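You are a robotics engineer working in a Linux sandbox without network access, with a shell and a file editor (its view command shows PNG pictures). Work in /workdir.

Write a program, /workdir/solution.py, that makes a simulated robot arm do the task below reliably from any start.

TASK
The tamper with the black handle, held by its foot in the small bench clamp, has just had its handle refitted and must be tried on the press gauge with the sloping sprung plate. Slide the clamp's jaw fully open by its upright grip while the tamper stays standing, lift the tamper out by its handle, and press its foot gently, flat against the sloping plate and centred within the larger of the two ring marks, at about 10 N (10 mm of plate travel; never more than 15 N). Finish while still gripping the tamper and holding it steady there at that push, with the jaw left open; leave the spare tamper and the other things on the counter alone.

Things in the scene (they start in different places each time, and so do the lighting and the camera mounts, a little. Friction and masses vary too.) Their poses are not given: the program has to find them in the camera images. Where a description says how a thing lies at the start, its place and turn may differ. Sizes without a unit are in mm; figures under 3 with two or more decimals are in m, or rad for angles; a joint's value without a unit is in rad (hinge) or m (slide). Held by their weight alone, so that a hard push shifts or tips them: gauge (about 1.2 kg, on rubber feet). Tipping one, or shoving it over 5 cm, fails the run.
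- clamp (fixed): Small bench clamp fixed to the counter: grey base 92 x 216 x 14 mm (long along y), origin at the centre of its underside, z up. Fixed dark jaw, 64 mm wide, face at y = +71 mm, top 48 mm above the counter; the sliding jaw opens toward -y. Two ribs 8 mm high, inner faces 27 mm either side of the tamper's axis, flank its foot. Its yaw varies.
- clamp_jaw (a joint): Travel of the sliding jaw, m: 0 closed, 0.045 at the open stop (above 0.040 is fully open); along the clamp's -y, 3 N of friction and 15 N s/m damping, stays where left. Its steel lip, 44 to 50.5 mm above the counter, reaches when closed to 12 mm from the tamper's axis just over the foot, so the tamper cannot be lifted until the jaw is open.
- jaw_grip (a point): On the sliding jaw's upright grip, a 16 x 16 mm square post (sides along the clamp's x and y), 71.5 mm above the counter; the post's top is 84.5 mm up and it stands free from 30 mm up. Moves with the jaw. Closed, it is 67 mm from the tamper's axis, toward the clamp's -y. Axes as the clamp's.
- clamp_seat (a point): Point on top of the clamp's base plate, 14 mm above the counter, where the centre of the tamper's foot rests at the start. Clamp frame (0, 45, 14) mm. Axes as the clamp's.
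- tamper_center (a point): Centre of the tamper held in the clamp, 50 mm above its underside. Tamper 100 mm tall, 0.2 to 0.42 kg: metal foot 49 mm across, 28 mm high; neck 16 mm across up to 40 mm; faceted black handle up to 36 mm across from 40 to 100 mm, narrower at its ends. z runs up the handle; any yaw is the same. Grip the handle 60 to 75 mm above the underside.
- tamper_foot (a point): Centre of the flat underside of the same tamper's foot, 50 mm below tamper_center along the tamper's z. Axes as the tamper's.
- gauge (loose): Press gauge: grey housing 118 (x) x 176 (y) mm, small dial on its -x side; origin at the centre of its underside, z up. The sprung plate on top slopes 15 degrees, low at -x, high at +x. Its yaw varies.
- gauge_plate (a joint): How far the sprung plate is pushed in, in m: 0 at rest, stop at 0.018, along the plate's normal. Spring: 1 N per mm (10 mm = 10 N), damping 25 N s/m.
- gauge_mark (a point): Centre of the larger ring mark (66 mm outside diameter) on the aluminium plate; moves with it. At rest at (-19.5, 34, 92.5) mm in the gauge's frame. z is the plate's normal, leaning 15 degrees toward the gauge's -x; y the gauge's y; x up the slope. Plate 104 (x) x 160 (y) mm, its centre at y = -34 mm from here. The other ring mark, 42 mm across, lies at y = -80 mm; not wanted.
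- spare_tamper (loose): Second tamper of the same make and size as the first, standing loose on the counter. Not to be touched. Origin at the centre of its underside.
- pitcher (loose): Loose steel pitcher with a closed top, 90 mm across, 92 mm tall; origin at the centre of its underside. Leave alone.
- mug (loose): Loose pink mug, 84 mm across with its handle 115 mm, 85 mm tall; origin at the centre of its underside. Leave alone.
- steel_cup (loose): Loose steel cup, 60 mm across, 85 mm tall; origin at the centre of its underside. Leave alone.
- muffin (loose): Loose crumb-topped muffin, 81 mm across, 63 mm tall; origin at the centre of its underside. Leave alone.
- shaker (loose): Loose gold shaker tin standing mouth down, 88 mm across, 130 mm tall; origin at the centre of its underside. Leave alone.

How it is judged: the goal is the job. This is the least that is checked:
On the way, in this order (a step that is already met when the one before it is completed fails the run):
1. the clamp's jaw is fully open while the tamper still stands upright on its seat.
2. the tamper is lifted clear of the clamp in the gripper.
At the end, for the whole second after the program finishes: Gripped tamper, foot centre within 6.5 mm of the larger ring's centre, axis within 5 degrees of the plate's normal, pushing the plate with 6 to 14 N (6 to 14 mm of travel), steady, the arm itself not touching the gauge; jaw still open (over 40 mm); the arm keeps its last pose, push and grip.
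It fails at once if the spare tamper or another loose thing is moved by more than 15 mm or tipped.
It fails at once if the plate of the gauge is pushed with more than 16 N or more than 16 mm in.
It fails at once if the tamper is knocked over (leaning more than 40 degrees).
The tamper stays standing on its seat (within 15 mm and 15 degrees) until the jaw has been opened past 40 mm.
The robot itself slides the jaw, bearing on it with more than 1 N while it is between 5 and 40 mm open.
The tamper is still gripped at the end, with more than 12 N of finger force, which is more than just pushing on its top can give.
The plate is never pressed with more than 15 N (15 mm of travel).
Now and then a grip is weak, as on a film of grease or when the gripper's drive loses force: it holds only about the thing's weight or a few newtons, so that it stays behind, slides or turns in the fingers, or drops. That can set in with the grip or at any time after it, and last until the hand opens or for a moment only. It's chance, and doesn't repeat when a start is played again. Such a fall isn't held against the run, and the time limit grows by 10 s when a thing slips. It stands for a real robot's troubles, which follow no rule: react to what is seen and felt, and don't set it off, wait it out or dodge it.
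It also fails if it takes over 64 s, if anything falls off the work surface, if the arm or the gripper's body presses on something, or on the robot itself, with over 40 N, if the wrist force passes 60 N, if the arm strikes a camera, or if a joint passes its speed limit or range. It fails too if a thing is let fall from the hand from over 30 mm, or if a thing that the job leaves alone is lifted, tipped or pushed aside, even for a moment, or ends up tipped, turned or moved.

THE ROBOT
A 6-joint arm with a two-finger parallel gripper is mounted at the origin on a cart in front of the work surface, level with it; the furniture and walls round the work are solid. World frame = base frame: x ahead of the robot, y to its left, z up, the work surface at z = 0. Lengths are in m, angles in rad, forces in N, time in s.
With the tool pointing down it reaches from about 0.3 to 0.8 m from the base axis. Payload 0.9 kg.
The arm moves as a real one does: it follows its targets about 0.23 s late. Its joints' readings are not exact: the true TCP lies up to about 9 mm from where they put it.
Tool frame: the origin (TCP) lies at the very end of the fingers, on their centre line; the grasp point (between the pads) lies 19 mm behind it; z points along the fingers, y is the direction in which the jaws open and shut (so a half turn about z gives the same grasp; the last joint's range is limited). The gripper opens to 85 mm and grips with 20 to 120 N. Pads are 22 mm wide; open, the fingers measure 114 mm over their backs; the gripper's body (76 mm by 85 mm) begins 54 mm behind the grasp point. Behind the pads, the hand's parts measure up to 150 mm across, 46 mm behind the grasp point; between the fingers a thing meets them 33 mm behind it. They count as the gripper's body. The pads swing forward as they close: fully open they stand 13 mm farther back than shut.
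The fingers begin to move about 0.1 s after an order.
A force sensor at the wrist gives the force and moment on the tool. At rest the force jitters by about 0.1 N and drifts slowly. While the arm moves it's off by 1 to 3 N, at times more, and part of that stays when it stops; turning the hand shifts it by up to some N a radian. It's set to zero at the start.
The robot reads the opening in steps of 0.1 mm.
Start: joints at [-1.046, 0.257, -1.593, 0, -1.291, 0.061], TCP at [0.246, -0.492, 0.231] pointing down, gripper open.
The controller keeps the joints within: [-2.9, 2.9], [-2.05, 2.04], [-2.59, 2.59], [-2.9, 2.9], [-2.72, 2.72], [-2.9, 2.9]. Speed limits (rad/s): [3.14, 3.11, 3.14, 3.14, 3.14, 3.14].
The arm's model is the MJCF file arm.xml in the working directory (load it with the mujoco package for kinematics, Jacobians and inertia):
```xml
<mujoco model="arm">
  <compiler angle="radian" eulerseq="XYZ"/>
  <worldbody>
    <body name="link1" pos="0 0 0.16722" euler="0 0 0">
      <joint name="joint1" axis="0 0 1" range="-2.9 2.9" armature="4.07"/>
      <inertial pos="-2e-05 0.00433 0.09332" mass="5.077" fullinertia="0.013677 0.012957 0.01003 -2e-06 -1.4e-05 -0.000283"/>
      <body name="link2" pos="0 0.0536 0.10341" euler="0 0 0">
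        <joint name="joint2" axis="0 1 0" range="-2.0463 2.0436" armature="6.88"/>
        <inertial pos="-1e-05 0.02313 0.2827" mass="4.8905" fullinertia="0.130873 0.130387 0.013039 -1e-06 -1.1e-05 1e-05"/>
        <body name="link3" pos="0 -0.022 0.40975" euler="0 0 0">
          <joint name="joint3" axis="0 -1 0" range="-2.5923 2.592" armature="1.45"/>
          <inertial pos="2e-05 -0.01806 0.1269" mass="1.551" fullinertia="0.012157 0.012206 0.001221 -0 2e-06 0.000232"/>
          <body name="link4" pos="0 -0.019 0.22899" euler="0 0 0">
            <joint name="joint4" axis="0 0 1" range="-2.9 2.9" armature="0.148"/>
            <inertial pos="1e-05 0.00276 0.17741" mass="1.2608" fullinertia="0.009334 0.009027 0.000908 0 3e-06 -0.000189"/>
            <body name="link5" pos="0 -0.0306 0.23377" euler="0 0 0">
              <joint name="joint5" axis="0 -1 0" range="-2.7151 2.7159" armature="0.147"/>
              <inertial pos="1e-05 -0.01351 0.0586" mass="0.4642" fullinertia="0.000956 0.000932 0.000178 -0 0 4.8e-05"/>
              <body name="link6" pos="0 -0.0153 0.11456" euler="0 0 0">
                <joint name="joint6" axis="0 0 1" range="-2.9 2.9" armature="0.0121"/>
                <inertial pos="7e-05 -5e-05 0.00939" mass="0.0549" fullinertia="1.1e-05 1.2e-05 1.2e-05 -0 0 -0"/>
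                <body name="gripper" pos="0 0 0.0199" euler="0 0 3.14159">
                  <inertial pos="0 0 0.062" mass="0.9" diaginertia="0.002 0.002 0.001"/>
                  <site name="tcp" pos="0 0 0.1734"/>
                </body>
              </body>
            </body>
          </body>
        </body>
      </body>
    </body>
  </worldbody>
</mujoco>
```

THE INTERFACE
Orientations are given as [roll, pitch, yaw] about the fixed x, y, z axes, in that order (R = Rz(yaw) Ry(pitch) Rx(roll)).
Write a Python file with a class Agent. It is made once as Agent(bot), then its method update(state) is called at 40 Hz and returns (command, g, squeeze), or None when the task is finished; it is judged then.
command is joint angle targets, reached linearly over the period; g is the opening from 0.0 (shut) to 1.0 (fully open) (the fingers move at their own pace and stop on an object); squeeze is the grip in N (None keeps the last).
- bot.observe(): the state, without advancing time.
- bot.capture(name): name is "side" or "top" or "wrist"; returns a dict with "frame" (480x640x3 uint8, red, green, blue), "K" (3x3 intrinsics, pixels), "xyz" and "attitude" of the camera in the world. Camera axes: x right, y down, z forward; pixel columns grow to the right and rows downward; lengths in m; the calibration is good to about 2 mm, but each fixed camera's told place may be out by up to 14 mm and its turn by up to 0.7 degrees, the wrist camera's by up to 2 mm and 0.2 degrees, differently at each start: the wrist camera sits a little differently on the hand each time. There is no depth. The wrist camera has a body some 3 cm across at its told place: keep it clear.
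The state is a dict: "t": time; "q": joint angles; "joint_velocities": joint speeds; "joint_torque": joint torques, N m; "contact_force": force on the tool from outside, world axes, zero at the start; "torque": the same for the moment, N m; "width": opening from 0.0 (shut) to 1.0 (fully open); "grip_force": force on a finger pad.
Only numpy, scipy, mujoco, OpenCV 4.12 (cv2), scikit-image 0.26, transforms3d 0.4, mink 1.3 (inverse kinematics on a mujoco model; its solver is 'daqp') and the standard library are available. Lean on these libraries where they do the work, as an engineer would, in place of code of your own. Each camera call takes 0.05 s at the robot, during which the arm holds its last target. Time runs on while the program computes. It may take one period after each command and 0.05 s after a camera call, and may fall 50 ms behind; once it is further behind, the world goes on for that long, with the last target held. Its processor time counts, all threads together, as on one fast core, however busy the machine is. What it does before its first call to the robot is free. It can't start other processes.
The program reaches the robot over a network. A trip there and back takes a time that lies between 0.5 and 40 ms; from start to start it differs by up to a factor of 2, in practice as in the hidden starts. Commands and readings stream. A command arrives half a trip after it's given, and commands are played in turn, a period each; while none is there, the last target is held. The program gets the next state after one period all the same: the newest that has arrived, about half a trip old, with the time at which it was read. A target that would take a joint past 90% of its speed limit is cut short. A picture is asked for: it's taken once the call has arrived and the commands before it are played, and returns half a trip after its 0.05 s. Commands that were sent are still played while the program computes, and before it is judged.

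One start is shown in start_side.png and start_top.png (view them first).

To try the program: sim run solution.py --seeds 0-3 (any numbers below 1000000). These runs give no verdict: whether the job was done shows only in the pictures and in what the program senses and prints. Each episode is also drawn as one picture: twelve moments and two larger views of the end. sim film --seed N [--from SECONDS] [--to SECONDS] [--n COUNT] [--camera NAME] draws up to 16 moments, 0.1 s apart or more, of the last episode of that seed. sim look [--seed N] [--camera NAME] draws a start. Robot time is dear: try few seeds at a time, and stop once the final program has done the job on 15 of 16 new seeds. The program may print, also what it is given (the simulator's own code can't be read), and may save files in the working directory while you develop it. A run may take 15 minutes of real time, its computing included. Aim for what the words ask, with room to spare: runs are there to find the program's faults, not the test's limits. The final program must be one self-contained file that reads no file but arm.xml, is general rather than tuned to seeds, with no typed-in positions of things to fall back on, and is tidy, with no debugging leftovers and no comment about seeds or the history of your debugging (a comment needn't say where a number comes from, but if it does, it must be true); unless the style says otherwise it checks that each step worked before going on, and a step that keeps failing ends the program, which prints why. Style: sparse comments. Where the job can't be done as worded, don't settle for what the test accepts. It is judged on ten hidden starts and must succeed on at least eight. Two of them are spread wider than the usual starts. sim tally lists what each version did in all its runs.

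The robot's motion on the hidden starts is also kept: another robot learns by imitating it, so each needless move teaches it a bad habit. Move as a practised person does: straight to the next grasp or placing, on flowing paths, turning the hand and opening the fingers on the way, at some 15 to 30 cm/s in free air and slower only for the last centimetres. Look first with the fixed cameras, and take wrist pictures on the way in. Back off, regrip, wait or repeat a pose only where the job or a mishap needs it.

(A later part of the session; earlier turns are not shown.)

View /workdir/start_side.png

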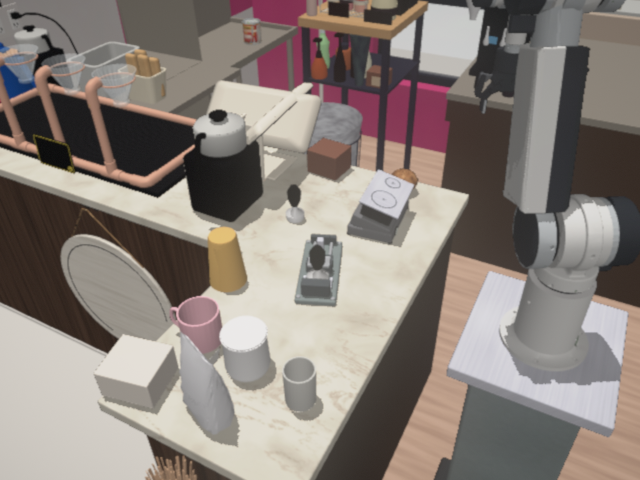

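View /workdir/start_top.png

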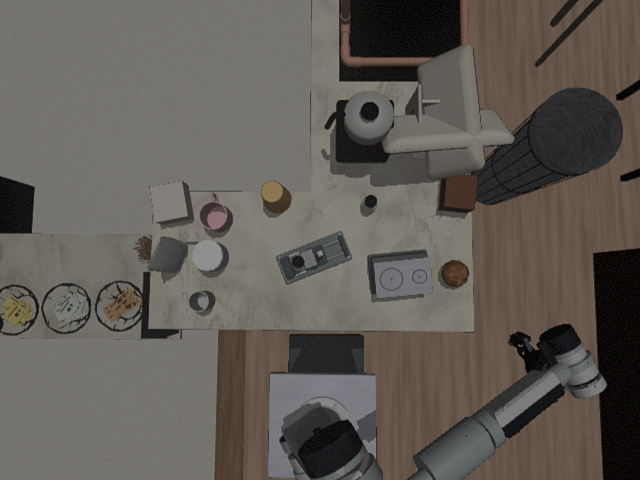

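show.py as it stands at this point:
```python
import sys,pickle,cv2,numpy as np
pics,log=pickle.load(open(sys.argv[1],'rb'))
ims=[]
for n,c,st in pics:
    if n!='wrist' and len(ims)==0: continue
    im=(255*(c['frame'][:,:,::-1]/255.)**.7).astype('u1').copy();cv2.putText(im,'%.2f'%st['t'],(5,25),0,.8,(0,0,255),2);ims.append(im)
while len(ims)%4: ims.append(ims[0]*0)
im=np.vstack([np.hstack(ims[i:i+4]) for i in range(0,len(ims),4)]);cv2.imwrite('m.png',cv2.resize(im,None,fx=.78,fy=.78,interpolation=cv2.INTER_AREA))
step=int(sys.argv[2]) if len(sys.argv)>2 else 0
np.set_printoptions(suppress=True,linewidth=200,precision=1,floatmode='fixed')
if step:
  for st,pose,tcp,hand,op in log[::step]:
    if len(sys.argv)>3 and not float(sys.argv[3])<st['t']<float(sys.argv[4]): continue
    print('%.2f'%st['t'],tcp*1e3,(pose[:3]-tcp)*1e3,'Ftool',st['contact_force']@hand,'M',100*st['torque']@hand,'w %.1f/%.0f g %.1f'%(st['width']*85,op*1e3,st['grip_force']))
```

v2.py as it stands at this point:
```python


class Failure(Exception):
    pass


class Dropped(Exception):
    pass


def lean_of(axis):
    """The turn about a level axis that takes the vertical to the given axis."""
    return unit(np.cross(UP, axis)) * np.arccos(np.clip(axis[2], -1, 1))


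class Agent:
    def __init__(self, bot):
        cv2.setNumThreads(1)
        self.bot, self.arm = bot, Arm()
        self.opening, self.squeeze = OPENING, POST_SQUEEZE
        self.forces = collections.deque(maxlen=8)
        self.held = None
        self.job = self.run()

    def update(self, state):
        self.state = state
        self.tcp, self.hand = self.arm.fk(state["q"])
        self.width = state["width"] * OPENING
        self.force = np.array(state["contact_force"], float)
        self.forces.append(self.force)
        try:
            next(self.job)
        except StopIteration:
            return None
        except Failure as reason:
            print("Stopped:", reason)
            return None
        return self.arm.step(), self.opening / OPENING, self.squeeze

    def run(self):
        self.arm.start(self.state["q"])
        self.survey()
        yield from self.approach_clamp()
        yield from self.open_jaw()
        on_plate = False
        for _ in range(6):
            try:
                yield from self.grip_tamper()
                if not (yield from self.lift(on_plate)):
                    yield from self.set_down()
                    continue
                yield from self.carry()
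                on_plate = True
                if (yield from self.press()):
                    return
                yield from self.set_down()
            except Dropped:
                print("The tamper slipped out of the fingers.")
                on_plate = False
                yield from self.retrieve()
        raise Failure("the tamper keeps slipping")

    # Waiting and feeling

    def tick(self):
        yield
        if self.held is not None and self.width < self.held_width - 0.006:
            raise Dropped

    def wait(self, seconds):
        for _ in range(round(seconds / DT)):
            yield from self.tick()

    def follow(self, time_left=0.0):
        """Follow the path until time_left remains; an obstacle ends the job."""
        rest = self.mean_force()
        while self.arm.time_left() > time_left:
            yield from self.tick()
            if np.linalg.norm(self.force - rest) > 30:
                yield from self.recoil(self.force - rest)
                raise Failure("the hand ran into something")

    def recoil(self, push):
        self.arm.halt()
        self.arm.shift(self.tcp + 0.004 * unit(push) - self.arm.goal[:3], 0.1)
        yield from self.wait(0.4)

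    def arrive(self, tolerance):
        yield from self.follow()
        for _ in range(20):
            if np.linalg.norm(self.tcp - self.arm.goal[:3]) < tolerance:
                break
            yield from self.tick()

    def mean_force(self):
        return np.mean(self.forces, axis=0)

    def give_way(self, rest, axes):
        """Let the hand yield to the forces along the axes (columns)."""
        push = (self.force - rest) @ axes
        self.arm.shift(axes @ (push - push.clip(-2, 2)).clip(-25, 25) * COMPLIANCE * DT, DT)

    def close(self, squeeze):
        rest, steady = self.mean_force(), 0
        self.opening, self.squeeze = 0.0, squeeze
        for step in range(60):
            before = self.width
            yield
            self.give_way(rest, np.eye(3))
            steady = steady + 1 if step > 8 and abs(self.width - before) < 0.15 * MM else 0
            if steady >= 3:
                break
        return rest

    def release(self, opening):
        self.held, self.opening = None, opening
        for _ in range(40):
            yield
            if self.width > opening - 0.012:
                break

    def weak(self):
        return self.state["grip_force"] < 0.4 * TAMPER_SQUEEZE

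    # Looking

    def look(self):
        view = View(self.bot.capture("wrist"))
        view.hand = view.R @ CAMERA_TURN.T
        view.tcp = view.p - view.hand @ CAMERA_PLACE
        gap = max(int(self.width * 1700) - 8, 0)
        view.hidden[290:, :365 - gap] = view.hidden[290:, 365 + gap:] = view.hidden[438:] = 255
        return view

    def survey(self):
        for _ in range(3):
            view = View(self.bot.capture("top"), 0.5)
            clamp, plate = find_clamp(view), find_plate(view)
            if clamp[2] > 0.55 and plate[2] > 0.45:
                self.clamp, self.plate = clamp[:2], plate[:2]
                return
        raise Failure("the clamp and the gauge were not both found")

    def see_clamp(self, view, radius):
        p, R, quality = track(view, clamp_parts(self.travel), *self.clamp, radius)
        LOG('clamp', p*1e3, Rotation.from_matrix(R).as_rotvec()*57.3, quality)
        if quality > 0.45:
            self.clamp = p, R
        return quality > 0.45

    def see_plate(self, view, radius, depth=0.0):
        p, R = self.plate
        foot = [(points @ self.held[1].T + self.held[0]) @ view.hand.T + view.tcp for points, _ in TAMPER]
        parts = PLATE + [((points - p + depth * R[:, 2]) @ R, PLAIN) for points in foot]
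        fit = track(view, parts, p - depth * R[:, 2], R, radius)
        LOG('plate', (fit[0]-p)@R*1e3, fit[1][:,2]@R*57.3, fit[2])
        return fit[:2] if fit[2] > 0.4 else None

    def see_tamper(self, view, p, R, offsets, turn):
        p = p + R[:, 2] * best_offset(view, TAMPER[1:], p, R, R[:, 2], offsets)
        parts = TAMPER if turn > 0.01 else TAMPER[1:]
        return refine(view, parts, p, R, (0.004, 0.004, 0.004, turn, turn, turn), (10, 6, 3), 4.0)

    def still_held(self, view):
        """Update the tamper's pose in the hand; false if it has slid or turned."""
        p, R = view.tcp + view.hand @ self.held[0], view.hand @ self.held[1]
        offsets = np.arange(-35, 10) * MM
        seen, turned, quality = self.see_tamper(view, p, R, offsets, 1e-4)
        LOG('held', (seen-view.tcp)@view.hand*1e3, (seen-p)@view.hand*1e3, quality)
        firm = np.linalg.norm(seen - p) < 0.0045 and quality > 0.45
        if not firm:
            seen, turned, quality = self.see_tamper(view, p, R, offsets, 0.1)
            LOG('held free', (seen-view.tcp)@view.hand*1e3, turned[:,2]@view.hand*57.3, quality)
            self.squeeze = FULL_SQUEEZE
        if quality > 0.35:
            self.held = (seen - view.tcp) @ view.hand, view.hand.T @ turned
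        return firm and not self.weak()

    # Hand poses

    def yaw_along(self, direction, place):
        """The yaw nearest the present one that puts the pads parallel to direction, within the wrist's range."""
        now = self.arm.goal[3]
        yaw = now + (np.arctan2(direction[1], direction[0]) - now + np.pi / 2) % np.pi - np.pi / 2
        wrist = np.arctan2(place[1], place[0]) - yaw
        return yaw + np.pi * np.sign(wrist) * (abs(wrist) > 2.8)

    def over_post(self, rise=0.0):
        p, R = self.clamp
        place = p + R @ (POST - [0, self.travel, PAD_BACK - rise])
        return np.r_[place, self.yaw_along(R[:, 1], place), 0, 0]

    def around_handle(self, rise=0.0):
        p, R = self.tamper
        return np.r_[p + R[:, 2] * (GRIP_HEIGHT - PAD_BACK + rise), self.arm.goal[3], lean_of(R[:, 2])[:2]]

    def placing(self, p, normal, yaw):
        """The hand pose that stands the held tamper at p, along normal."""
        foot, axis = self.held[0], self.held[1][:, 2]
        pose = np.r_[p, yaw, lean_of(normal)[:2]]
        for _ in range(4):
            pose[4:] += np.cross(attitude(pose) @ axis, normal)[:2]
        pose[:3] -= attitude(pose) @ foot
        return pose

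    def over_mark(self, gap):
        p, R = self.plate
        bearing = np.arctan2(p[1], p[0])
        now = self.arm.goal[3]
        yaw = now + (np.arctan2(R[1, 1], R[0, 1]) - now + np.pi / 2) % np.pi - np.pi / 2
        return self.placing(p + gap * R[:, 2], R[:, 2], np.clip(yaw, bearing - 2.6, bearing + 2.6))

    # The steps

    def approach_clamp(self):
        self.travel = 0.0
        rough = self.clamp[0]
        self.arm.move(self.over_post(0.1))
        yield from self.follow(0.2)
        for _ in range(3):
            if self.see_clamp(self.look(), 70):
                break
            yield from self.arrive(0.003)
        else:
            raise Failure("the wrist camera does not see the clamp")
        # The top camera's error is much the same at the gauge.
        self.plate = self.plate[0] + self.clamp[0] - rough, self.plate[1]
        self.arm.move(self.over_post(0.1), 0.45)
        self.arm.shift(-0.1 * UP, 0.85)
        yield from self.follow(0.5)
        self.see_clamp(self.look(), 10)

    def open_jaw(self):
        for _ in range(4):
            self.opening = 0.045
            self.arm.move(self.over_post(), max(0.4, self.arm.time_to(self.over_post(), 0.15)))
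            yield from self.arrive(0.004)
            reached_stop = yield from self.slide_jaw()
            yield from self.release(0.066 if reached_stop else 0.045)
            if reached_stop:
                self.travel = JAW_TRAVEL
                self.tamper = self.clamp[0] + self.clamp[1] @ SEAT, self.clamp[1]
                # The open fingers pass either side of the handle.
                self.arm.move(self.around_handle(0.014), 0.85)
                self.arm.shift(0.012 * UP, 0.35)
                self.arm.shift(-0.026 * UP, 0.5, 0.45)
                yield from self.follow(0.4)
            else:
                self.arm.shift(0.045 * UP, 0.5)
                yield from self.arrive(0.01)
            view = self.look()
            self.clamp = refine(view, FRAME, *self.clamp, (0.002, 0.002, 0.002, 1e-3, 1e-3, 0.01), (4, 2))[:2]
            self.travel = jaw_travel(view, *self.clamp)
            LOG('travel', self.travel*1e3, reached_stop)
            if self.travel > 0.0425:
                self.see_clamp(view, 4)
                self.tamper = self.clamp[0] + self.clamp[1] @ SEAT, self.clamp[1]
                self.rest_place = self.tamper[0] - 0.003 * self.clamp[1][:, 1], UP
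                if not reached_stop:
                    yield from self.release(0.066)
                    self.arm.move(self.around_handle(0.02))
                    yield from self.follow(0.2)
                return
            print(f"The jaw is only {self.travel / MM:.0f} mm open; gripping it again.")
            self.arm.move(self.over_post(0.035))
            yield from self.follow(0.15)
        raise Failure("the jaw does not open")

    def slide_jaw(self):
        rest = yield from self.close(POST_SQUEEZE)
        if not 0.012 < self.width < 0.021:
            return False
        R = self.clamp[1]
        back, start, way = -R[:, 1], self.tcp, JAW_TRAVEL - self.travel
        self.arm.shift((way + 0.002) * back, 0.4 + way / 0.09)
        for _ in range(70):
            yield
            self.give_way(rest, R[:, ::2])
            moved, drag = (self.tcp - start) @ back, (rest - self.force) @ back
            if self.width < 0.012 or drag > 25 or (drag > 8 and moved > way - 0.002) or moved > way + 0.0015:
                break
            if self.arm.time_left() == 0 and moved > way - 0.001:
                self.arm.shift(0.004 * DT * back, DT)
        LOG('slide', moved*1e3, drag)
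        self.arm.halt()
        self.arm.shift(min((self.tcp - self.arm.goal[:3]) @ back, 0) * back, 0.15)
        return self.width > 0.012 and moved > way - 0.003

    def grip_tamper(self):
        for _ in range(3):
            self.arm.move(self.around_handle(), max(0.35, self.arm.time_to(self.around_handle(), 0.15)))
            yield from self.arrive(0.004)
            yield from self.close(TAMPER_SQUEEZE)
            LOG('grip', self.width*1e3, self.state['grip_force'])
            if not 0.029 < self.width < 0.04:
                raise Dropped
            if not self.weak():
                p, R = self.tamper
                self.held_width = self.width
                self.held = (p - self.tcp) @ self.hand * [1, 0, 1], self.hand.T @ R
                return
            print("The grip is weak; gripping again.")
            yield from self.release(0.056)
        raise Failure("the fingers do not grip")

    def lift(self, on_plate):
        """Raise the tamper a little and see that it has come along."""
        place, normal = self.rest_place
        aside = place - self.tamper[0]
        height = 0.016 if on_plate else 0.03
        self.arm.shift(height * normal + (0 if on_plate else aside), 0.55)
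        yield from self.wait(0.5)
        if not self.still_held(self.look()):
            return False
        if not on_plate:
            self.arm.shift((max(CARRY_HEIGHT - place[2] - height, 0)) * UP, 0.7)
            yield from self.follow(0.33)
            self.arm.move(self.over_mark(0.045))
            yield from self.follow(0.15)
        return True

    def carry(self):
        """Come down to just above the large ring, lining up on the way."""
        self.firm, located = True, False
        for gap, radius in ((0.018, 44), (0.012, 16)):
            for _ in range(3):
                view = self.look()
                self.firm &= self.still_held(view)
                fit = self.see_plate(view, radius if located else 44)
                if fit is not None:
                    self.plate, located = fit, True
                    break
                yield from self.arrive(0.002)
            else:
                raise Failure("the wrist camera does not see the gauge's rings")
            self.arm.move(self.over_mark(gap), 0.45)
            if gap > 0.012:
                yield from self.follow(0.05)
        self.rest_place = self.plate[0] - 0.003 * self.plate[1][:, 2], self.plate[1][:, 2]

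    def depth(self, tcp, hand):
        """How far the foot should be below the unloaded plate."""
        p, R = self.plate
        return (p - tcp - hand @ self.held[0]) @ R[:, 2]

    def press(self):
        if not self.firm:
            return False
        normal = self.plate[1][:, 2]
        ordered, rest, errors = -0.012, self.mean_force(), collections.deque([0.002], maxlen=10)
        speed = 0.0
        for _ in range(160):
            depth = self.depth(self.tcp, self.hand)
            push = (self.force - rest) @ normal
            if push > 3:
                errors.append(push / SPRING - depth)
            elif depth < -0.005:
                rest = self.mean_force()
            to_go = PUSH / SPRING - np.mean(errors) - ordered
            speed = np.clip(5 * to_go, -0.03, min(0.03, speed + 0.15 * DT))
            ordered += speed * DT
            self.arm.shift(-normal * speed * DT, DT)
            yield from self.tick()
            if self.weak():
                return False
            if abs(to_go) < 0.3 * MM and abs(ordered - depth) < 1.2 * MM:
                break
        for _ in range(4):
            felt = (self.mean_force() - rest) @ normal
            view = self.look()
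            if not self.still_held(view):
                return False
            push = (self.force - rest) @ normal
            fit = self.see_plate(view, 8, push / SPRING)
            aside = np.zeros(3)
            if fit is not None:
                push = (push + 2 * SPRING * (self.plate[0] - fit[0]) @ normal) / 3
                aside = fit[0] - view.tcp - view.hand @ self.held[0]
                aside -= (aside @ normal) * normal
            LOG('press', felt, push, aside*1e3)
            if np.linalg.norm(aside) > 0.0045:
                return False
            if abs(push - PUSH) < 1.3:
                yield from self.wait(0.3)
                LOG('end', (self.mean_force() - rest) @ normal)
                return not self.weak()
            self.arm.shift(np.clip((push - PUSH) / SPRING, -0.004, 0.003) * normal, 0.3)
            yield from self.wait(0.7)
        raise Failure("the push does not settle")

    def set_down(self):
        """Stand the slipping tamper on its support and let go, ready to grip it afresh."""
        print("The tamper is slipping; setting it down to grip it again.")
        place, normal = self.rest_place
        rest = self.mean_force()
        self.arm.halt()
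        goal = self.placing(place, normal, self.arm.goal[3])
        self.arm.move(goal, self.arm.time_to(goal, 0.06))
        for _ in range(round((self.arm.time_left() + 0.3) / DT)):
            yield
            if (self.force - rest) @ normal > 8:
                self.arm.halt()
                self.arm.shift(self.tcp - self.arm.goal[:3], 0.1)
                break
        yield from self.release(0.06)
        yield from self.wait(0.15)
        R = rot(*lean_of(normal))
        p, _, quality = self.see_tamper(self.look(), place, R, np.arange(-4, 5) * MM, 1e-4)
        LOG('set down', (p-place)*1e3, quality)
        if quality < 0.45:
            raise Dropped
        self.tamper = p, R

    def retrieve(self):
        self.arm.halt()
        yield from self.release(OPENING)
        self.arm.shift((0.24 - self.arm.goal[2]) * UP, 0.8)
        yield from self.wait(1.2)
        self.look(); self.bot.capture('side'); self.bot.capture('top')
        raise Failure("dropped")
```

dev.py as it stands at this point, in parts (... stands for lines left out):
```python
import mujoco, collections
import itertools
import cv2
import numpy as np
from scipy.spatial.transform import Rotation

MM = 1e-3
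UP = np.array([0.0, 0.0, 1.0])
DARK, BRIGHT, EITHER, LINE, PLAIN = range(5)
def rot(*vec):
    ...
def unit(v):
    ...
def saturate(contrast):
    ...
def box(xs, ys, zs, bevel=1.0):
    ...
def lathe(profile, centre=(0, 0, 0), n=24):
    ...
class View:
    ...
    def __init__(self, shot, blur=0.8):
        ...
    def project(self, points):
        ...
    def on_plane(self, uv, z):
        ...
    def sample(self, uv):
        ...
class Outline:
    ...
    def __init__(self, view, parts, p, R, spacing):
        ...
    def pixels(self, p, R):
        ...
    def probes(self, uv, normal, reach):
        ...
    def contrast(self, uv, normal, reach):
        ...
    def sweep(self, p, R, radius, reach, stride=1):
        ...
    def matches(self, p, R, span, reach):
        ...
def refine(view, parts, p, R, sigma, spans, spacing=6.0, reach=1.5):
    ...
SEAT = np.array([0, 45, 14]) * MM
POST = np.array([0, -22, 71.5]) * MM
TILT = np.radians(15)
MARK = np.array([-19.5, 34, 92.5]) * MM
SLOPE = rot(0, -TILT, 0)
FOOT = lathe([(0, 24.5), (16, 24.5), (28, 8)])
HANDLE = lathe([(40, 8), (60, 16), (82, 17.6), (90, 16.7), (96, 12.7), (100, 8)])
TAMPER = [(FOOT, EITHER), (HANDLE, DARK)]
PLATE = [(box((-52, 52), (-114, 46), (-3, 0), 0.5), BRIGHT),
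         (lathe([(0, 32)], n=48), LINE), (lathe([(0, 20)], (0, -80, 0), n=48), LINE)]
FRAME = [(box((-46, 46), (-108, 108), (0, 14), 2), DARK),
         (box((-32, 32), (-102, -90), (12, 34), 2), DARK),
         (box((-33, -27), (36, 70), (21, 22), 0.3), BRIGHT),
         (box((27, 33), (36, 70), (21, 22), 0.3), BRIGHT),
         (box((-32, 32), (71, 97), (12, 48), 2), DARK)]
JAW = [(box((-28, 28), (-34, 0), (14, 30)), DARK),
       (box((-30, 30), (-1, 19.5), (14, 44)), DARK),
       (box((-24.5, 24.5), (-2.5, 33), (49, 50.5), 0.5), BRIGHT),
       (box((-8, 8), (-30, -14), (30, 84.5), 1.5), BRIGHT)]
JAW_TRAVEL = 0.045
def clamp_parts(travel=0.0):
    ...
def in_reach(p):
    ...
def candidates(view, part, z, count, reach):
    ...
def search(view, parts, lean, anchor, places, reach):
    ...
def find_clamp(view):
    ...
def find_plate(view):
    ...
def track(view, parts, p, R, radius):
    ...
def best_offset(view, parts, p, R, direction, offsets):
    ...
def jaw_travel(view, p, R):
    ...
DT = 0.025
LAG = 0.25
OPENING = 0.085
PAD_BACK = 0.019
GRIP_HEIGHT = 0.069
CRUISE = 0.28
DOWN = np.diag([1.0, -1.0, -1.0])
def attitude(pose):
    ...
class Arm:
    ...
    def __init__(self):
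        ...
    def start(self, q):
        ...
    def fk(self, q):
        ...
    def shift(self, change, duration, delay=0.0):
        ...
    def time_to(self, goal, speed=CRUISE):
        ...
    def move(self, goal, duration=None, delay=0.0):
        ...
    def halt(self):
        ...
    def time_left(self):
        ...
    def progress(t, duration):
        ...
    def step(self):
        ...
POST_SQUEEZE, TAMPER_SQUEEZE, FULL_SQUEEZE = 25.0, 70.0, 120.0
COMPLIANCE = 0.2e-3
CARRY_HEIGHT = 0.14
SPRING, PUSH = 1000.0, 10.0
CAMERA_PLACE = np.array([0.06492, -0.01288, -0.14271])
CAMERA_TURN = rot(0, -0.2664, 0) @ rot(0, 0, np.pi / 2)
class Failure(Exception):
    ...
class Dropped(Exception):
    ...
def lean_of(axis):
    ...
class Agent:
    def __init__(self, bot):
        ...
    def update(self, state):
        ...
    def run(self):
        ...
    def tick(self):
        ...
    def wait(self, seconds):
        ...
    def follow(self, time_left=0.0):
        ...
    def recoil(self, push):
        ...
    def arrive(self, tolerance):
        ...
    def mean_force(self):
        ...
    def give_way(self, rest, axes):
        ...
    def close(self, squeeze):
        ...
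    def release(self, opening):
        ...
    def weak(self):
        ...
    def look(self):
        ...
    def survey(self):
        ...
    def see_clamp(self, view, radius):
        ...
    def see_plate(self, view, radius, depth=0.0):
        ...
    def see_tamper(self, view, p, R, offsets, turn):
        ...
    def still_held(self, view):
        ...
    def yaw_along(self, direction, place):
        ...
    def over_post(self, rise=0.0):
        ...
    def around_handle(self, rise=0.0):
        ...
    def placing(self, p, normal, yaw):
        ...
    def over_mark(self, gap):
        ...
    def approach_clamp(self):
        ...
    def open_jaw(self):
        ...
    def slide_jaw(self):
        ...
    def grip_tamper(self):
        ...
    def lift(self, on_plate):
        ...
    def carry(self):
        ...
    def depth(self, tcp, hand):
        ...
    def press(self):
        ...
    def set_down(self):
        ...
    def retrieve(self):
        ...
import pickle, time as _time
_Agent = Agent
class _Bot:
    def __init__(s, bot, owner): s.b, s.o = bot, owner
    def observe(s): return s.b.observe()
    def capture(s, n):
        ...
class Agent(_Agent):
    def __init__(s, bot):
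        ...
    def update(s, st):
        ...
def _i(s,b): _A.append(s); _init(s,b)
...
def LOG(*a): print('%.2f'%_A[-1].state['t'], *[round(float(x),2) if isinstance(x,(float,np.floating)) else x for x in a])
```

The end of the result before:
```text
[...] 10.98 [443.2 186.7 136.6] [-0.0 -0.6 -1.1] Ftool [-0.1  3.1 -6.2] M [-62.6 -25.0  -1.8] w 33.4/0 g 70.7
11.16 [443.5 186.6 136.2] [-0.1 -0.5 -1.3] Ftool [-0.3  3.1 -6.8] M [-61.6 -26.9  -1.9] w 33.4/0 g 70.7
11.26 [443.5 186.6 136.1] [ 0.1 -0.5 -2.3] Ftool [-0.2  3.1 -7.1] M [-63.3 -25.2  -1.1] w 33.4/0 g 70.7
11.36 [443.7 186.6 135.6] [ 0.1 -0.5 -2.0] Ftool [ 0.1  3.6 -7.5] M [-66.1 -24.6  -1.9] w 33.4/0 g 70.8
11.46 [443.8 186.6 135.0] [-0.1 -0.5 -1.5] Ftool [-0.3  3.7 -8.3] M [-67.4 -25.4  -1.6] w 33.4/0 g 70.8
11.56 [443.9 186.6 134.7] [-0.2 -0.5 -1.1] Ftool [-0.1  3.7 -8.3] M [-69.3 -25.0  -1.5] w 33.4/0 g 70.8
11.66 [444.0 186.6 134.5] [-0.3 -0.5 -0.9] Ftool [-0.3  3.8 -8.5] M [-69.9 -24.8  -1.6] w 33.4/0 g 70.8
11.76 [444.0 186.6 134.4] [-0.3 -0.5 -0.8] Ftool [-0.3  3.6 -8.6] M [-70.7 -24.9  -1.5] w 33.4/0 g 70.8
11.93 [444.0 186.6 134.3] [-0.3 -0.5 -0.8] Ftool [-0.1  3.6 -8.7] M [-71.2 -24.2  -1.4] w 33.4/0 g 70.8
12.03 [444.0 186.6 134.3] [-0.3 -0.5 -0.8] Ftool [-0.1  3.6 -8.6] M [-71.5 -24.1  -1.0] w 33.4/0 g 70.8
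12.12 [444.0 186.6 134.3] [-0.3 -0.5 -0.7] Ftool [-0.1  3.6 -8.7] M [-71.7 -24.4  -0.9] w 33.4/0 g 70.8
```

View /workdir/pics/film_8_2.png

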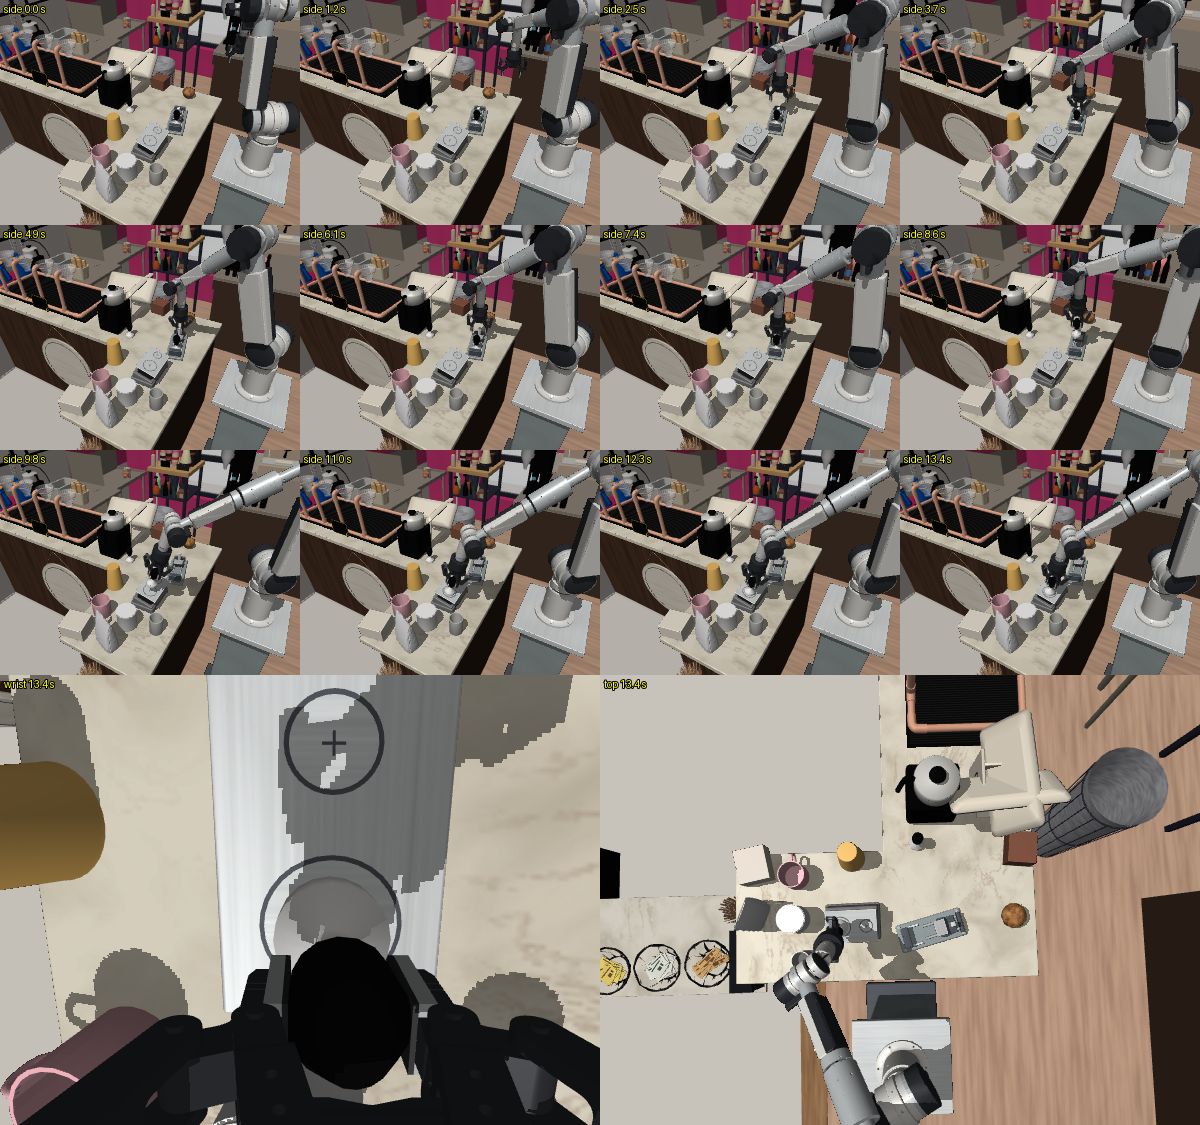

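```bash
cd /workdir; python - <<'E'
s=open('v2.py').read()
a=s.index("        self.arm.shift((way + 0.002) * back");b=s.index("        LOG('slide'")
s=s[:a]+'''        self.arm.shift((way + 0.003) * back, 0.4 + way / 0.09)
        trail = collections.deque([0.0] * 4, maxlen=4)
        for _ in range(70):
            yield
            self.give_way(rest, R[:, ::2])
            moved, drag = (self.tcp - start) @ back, (rest - self.force) @ back
            stalled = moved - trail[0] < 0.3 * MM
            trail.append(moved)
            at_stop = moved > way - 0.002 and (drag > 8 or (stalled and moved > way - 0.0005))
            if at_stop or moved > way + 0.002 or drag > 25 or self.width < 0.012:
                break
'''+s[b:]
s=s.replace("collections.deque([0.002], maxlen=10)","collections.deque([0.001], maxlen=10)")
s=s.replace("to_go = PUSH / SPRING - np.mean(errors) - ordered","to_go = PUSH / SPRING + ARM_GIVE - np.mean(errors) - ordered")
s=s.replace("abs(ordered - depth) < 1.2 * MM","abs(ordered - ARM_GIVE - depth) < 0.5 * MM")
s=s.replace("push = (push + 2 * SPRING * (self.plate[0] - fit[0]) @ normal) / 3","push = (push + SPRING * (self.plate[0] - fit[0]) @ normal) / 2")
open('v2.py','w').write(s)
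E
echo "ARM_GIVE = 0.8 * MM" >> ctl.py
(echo "import mujoco, collections"; cat vis.py ctl.py v2.py devtail.py) > dev.py; sim run dev.py --seeds 3-12 | grep -v drawn
```

```text
seed 3: ran (13.05 s, 0.06 s of it while the program computed)
  peaks (forces smoothed over 0.04 s; joint_speed as a share of its limit): {'wrist_N': 14.65, 'joint_speed': 0.22}
  printed:
    /workdir/data/run_1799218250881006632.pkl
    2.02 clamp [ 566.37 -114.32    4.29] [-0.06 -0.05  8.12] 0.8
    2.46 clamp [ 566.72 -114.47    4.14] [-0.15 -0.34  8.05] 0.82
    5.27 slide 45.28 7.44
    6.22 travel 45.5 True
    6.22 clamp [ 566.71 -114.03    3.8 ] [-0.24 -0.53  8.05] 0.72
    7.42 grip 33.36 68.02
    7.92 held [-0.92  1.11 51.86] [-0.49  1.11  1.32] 0.79
    9.65 held [-0.91  1.02 51.84] [ 0.02 -0.09 -0.03] 0.84
    9.65 plate [-1.84  0.11 -1.73] [ 0.01 -0.13 57.3 ] 0.75
    10.13 held [-0.87  1.09 51.71] [ 0.03  0.06 -0.13] 0.79
    10.13 plate [ 0.51  0.38 -2.78] [-0.04  0.04 57.3 ] 0.7
    11.34 held [-0.86  1.13 51.68] [ 0.01  0.04 -0.03] 0.77
    11.34 plate [-0.02  0.27 -8.18] [-0.02 -0.01 57.3 ] 0.59
    11.34 press 8.84 8.73 [-0.19 -0.57 -0.09]
    11.72 end 9.76
seed 4: ran (12.68 s, 0.06 s of it while the program computed)
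  peaks (forces smoothed over 0.04 s; joint_speed as a share of its limit): {'wrist_N': 14.93, 'joint_speed': 0.36}
  printed:
    /workdir/data/run_1799218250877185346.pkl
    1.48 clamp [ 454.17 -227.05    2.25] [ -0.05  -0.03 -13.64] 0.81
    1.91 clamp [ 454.81 -227.06    1.72] [ -0.13  -0.13 -13.65] 0.83
    4.58 slide 45.38 7.62
    5.53 travel 45.5 True
    5.53 clamp [ 454.9  -226.66    1.29] [ -0.46  -0.3  -13.64] 0.8
    6.69 grip 33.36 67.85
    7.19 held [-1.79  1.02 52.34] [-1.25  1.02  1.74] 0.76
    9.18 held [-1.87  0.99 52.47] [-0.08 -0.03  0.13] 0.75
    9.18 plate [-6.84  6.4  -0.43] [-0.02 -0.26 57.3 ] 0.8
    9.65 held [-1.86  0.91 52.59] [ 0.   -0.08  0.12] 0.71
    9.65 plate [-0.41  0.42 -1.89] [-0.04 -0.05 57.3 ] 0.7
    10.98 held [-1.82  0.99 52.4 ] [ 0.04  0.09 -0.19] 0.79
    10.98 plate [ 0.04  0.08 -8.6 ] [-0.02 -0.02 57.3 ] 0.62
    10.98 press 9.07 9.03 [-0.48 -0.43 -0.1 ]
    11.36 end 10.05
seed 5: ran (13.32 s)
  peaks (forces smoothed over 0.04 s; joint_speed as a share of its limit): {'wrist_N': 21.54, 'joint_speed': 0.32}
  printed:
    /workdir/data/run_1799218250758086883.pkl
    2.51 clamp [523.21  96.2    2.  ] [ -0.08  -0.1  -11.78] 0.76
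    2.92 clamp [522.98  95.88   2.34] [ -0.14  -0.37 -11.74] 0.8
    5.47 slide 45.43 9.28
    6.42 travel 45.5 True
    6.42 clamp [522.94  96.35   2.21] [ -0.25  -0.49 -11.76] 0.84
    7.51 grip 33.36 69.13
    8.01 held [-0.4   1.43 51.83] [-0.25  1.43  1.17] 0.83
    9.97 held [-0.28  1.38 51.66] [ 0.12 -0.04 -0.17] 0.78
    9.97 plate [ 2.83 -6.61 -3.5 ] [-0.01 -0.2  57.3 ] 0.74
    10.44 held [-0.35  1.36 51.7 ] [-0.07 -0.02  0.04] 0.79
    10.44 plate [-0.52 -0.09 -1.37] [-0.01  0.07 57.3 ] 0.73
    11.63 held [-0.04  1.32 51.12] [ 0.31 -0.04 -0.57] 0.82
    11.63 plate [ 0.21  0.3  -8.59] [-0.02  0.07 57.3 ] 0.69
    11.63 press 8.91 9.12 [-0.    1.13  0.  ]
    12.00 end 10.17
seed 6: ran (13.47 s)
  peaks (forces smoothed over 0.04 s; joint_speed as a share of its limit): {'wrist_N': 17.47, 'joint_speed': 0.26}
  printed:
    /workdir/data/run_1799218250735160685.pkl
    2.28 clamp [587.48 -10.     4.94] [-0.09 -0.08 -5.08] 0.79
    2.71 clamp [587.96 -10.21   5.02] [-0.15 -0.34 -5.27] 0.83
    5.45 slide 44.5 2.86
    6.40 travel 45.0 True
    6.40 clamp [587.83  -9.76   4.75] [-0.23 -0.48 -5.27] 0.73
    7.54 grip 33.36 67.76
    8.04 held [-0.53  1.51 52.12] [-0.21  1.51  1.35] 0.78
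    9.84 held [-0.51  1.55 52.06] [ 0.02  0.04 -0.07] 0.79
    9.84 plate [-0.61 -0.96 -2.04] [-0.03 -0.01 57.3 ] 0.64
    10.31 held [-0.49  1.49 52.01] [ 0.02 -0.06 -0.05] 0.77
    10.31 plate [-0.29 -0.28 -1.24] [-0.01  0.07 57.3 ] 0.72
    11.78 held [-0.21  1.47 51.52] [ 0.27 -0.03 -0.49] 0.79
    11.78 plate [ 0.24  0.19 -8.95] [-0.01  0.06 57.3 ] 0.69
    11.78 press 9.42 9.39 [ 0.01  1.04 -0.03]
    12.15 end 9.97
seed 7: ran (13.36 s)
  peaks (forces smoothed over 0.04 s; joint_speed as a share of its limit): {'wrist_N': 24.02, 'joint_speed': 0.25}
  printed:
    /workdir/data/run_1799218283452722465.pkl
    2.58 clamp [553.39 104.72   3.63] [-0.08 -0.06  1.11] 0.78
    3.01 clamp [553.75 104.23   3.84] [-0.07 -0.27  1.  ] 0.79
    5.62 slide 45.37 8.05
    6.58 travel 45.5 True
    6.58 clamp [553.74 104.5    3.48] [ 0.02 -0.4   0.97] 0.68
    7.67 grip 33.36 68.69
    8.17 held [-1.48  0.37 52.3 ] [-1.16  0.37  1.56] 0.88
    9.86 held [-1.38  0.36 52.24] [ 0.1  -0.01 -0.06] 0.88
    9.86 plate [ 1.06 -1.5  -2.93] [-0.01 -0.15 57.3 ] 0.74
    10.33 held [-1.5   0.32 52.37] [-0.12 -0.04  0.13] 0.88
    10.33 plate [-0.23 -0.05 -0.26] [-0.01  0.06 57.3 ] 0.74
    11.68 held [-1.53  0.4  52.33] [-0.03  0.08 -0.04] 0.86
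    11.68 plate [ 0.01  0.1  -8.82] [-0.02  0.03 57.3 ] 0.67
    11.68 press 9.16 9.21 [-0.27 -0.13 -0.06]
    12.04 end 9.91
seed 8: ran (13.62 s)
  peaks (forces smoothed over 0.04 s; joint_speed as a share of its limit): {'wrist_N': 20.67, 'joint_speed': 0.25}
  printed:
    /workdir/data/run_1799218284777945854.pkl
    2.53 clamp [439.64 136.39   2.63] [-0.04 -0.09 13.57] 0.79
    2.95 clamp [439.62 135.58   2.83] [-0.06 -0.36 13.58] 0.85
    5.54 slide 45.01 3.09
    6.49 travel 44.5 True
    6.49 clamp [439.41 136.29   3.  ] [-0.07 -0.42 13.59] 0.74
    7.63 grip 33.36 67.64
    8.13 held [-0.69  0.24 52.31] [-0.41  0.24  1.69] 0.85
    10.18 held [-0.44  0.16 51.77] [ 0.25 -0.07 -0.54] 0.87
    10.18 plate [ 4.06 -2.39 -3.29] [-0.   -0.03 57.3 ] 0.63
    10.64 held [-0.61  0.3  52.15] [-0.17  0.13  0.38] 0.8
    10.64 plate [-0.23  0.86  0.12] [-0.01  0.04 57.3 ] 0.7
    11.93 held [-0.45  0.17 51.92] [ 0.16 -0.13 -0.23] 0.82
    11.93 plate [ 0.14  0.34 -8.47] [-0.02  0.06 57.3 ] 0.64
    11.93 press 9.05 8.82 [-0.54  1.1  -0.17]
    12.30 end 9.78
seed 9: ran (12.5 s)
  peaks (forces smoothed over 0.04 s; joint_speed as a share of its limit): {'wrist_N': 12.94, 'joint_speed': 0.26}
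  printed:
    /workdir/data/run_1799218285799516456.pkl
    1.79 clamp [ 467.47 -123.32    3.62] [-0.05  0.03  3.5 ] 0.74
    2.23 clamp [ 467.62 -123.82    3.31] [-0.14 -0.12  3.59] 0.83
    4.83 slide 45.23 6.95
    5.78 travel 45.0 True
    5.78 clamp [ 467.57 -122.24    3.31] [-0.26 -0.3   3.57] 0.72
    6.96 grip 33.36 68.05
    7.46 held [-0.62  1.57 51.77] [-0.13  1.57  1.25] 0.74
    9.03 held [-0.62  1.51 51.85] [-0.   -0.06  0.07] 0.73
    9.03 plate [-3.67  2.53 -1.46] [-0.02 -0.19 57.3 ] 0.87
    9.52 held [-0.55  1.56 51.68] [ 0.08  0.05 -0.17] 0.75
    9.52 plate [-0.15  0.04 -1.31] [-0.03  0.03 57.3 ] 0.78
    10.79 held [-0.58  1.57 51.56] [-0.03  0.01 -0.12] 0.75
    10.79 plate [ 0.08 -0.01 -8.75] [-0.01 -0.02 57.3 ] 0.65
    10.79 press 8.97 9.3 [-0.39 -0.55 -0.12]
    11.18 end 10.21
seed 10: ran (13.1 s)
  peaks (forces smoothed over 0.04 s; joint_speed as a share of its limit): {'wrist_N': 27.89, 'joint_speed': 0.41}
  printed:
    /workdir/data/run_1799218288304329414.pkl
    2.46 clamp [530.97  73.62   2.02] [ -0.08  -0.13 -15.58] 0.78
    2.88 clamp [530.99  73.23   2.31] [ -0.07  -0.19 -15.59] 0.78
    5.25 slide 45.32 11.31
    6.20 travel 45.5 True
    6.20 clamp [530.78  73.74   2.05] [ -0.26  -0.38 -15.58] 0.84
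    7.30 grip 33.36 69.2
    7.80 held [-1.22 -0.36 51.97] [-1.06 -0.36  1.31] 0.88
    9.67 held [-1.06 -0.25 53.71] [0.16 0.11 1.74] 0.74
    9.67 plate [-0.6  -2.4  -2.27] [-0.02 -0.12 57.3 ] 0.71
    10.14 held [-1.08 -0.28 53.72] [-0.02 -0.03  0.01] 0.75
    10.14 plate [-0.78  0.16 -1.03] [-0.01  0.03 57.3 ] 0.76
    11.41 held [-0.79 -0.32 53.05] [ 0.29 -0.04 -0.67] 0.75
    11.41 plate [ 0.13  0.19 -8.89] [-0.01  0.04 57.3 ] 0.72
    11.41 press 8.92 9.12 [-0.32  1.01 -0.01]
    11.78 end 9.88
seed 11: ran (14.17 s)
  peaks (forces smoothed over 0.04 s; joint_speed as a share of its limit): {'wrist_N': 29.15, 'joint_speed': 0.33}
  printed:
    /workdir/data/run_1799218319873550247.pkl
    2.34 clamp [497.29  71.54   3.1 ] [ -0.02  -0.02 -21.39] 0.7
    2.77 clamp [496.6   68.77   2.13] [ -0.03  -0.11 -21.25] 0.78
    5.18 slide 45.4 12.74
    6.13 travel 44.0 True
    6.13 clamp [495.98  68.43   3.14] [  0.06  -0.21 -21.16] 0.64
    7.27 grip 33.36 69.18
    7.77 held [-0.94  1.46 52.98] [-0.82  1.46  2.34] 0.78
    9.38 held [-0.87  1.49 52.81] [ 0.07  0.03 -0.17] 0.78
    9.38 plate [ 0.41 -8.51 -3.11] [-0.01  0.07 57.3 ] 0.25
    9.91 held [-0.95  1.42 52.91] [-0.08 -0.07  0.1 ] 0.82
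    9.91 plate [-0.3  -6.71 -3.56] [-0.01 -0.   57.3 ] 0.58
    10.39 held [-1.01  1.44 53.1 ] [-0.06  0.02  0.2 ] 0.83
    10.39 plate [-0.12 -0.03 -0.6 ] [-0.02 -0.03 57.3 ] 0.53
    11.68 held [-0.84  1.51 52.72] [ 0.16  0.07 -0.39] 0.78
    11.68 plate [ 0.28  0.46 -7.46] [-0.01 -0.02 57.3 ] 0.55
    11.68 press 8.84 8.31 [0.24 0.4  0.03]
    12.46 held [-0.86  1.52 52.7 ] [-0.01  0.02 -0.02] 0.76
    12.46 plate [ 0.25  0.46 -9.4 ] [-0.02 -0.04 57.3 ] 0.54
    12.46 press 11.53 10.48 [0.18 0.37 0.02]
    12.84 end 11.42
seed 12: ran (13.06 s)
  peaks (forces smoothed over 0.04 s; joint_speed as a share of its limit): {'wrist_N': 29.13, 'joint_speed': 0.31}
  printed:
    /workdir/data/run_1799218325008564116.pkl
    2.39 clamp [473.24  69.41   4.02] [ -0.1   -0.2  -13.72] 0.83
    2.82 clamp [473.17  69.22   4.36] [ -0.11  -0.47 -13.72] 0.79
    5.17 slide 45.35 12.9
    6.12 travel 45.5 True
    6.12 clamp [473.02  69.7    4.07] [ -0.23  -0.54 -13.71] 0.83
    7.25 grip 33.21 69.14
    7.75 held [-0.59  0.86 52.07] [-0.46  0.86  1.44] 0.82
    9.43 held [-0.52  0.92 51.99] [ 0.07  0.06 -0.08] 0.87
    9.43 plate [ 2.75 -2.31 -3.92] [-0.01 -0.23 57.3 ] 0.73
    9.90 held [-0.56  0.91 51.95] [-0.04 -0.01 -0.04] 0.8
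    9.90 plate [ 0.02 -0.22  0.5 ] [-0.01  0.06 57.3 ] 0.75
    11.36 held [-0.53  0.83 51.82] [ 0.03 -0.08 -0.13] 0.84
    11.36 plate [ 0.03  0.13 -9.25] [-0.02  0.03 57.3 ] 0.69
    11.36 press 9.33 9.42 [-0.21  0.36 -0.08]
    11.73 end 10.46
10 run
```

```bash
cd /workdir; python show.py data/run_1799218319873550247.pkl
```

View /workdir/m.png

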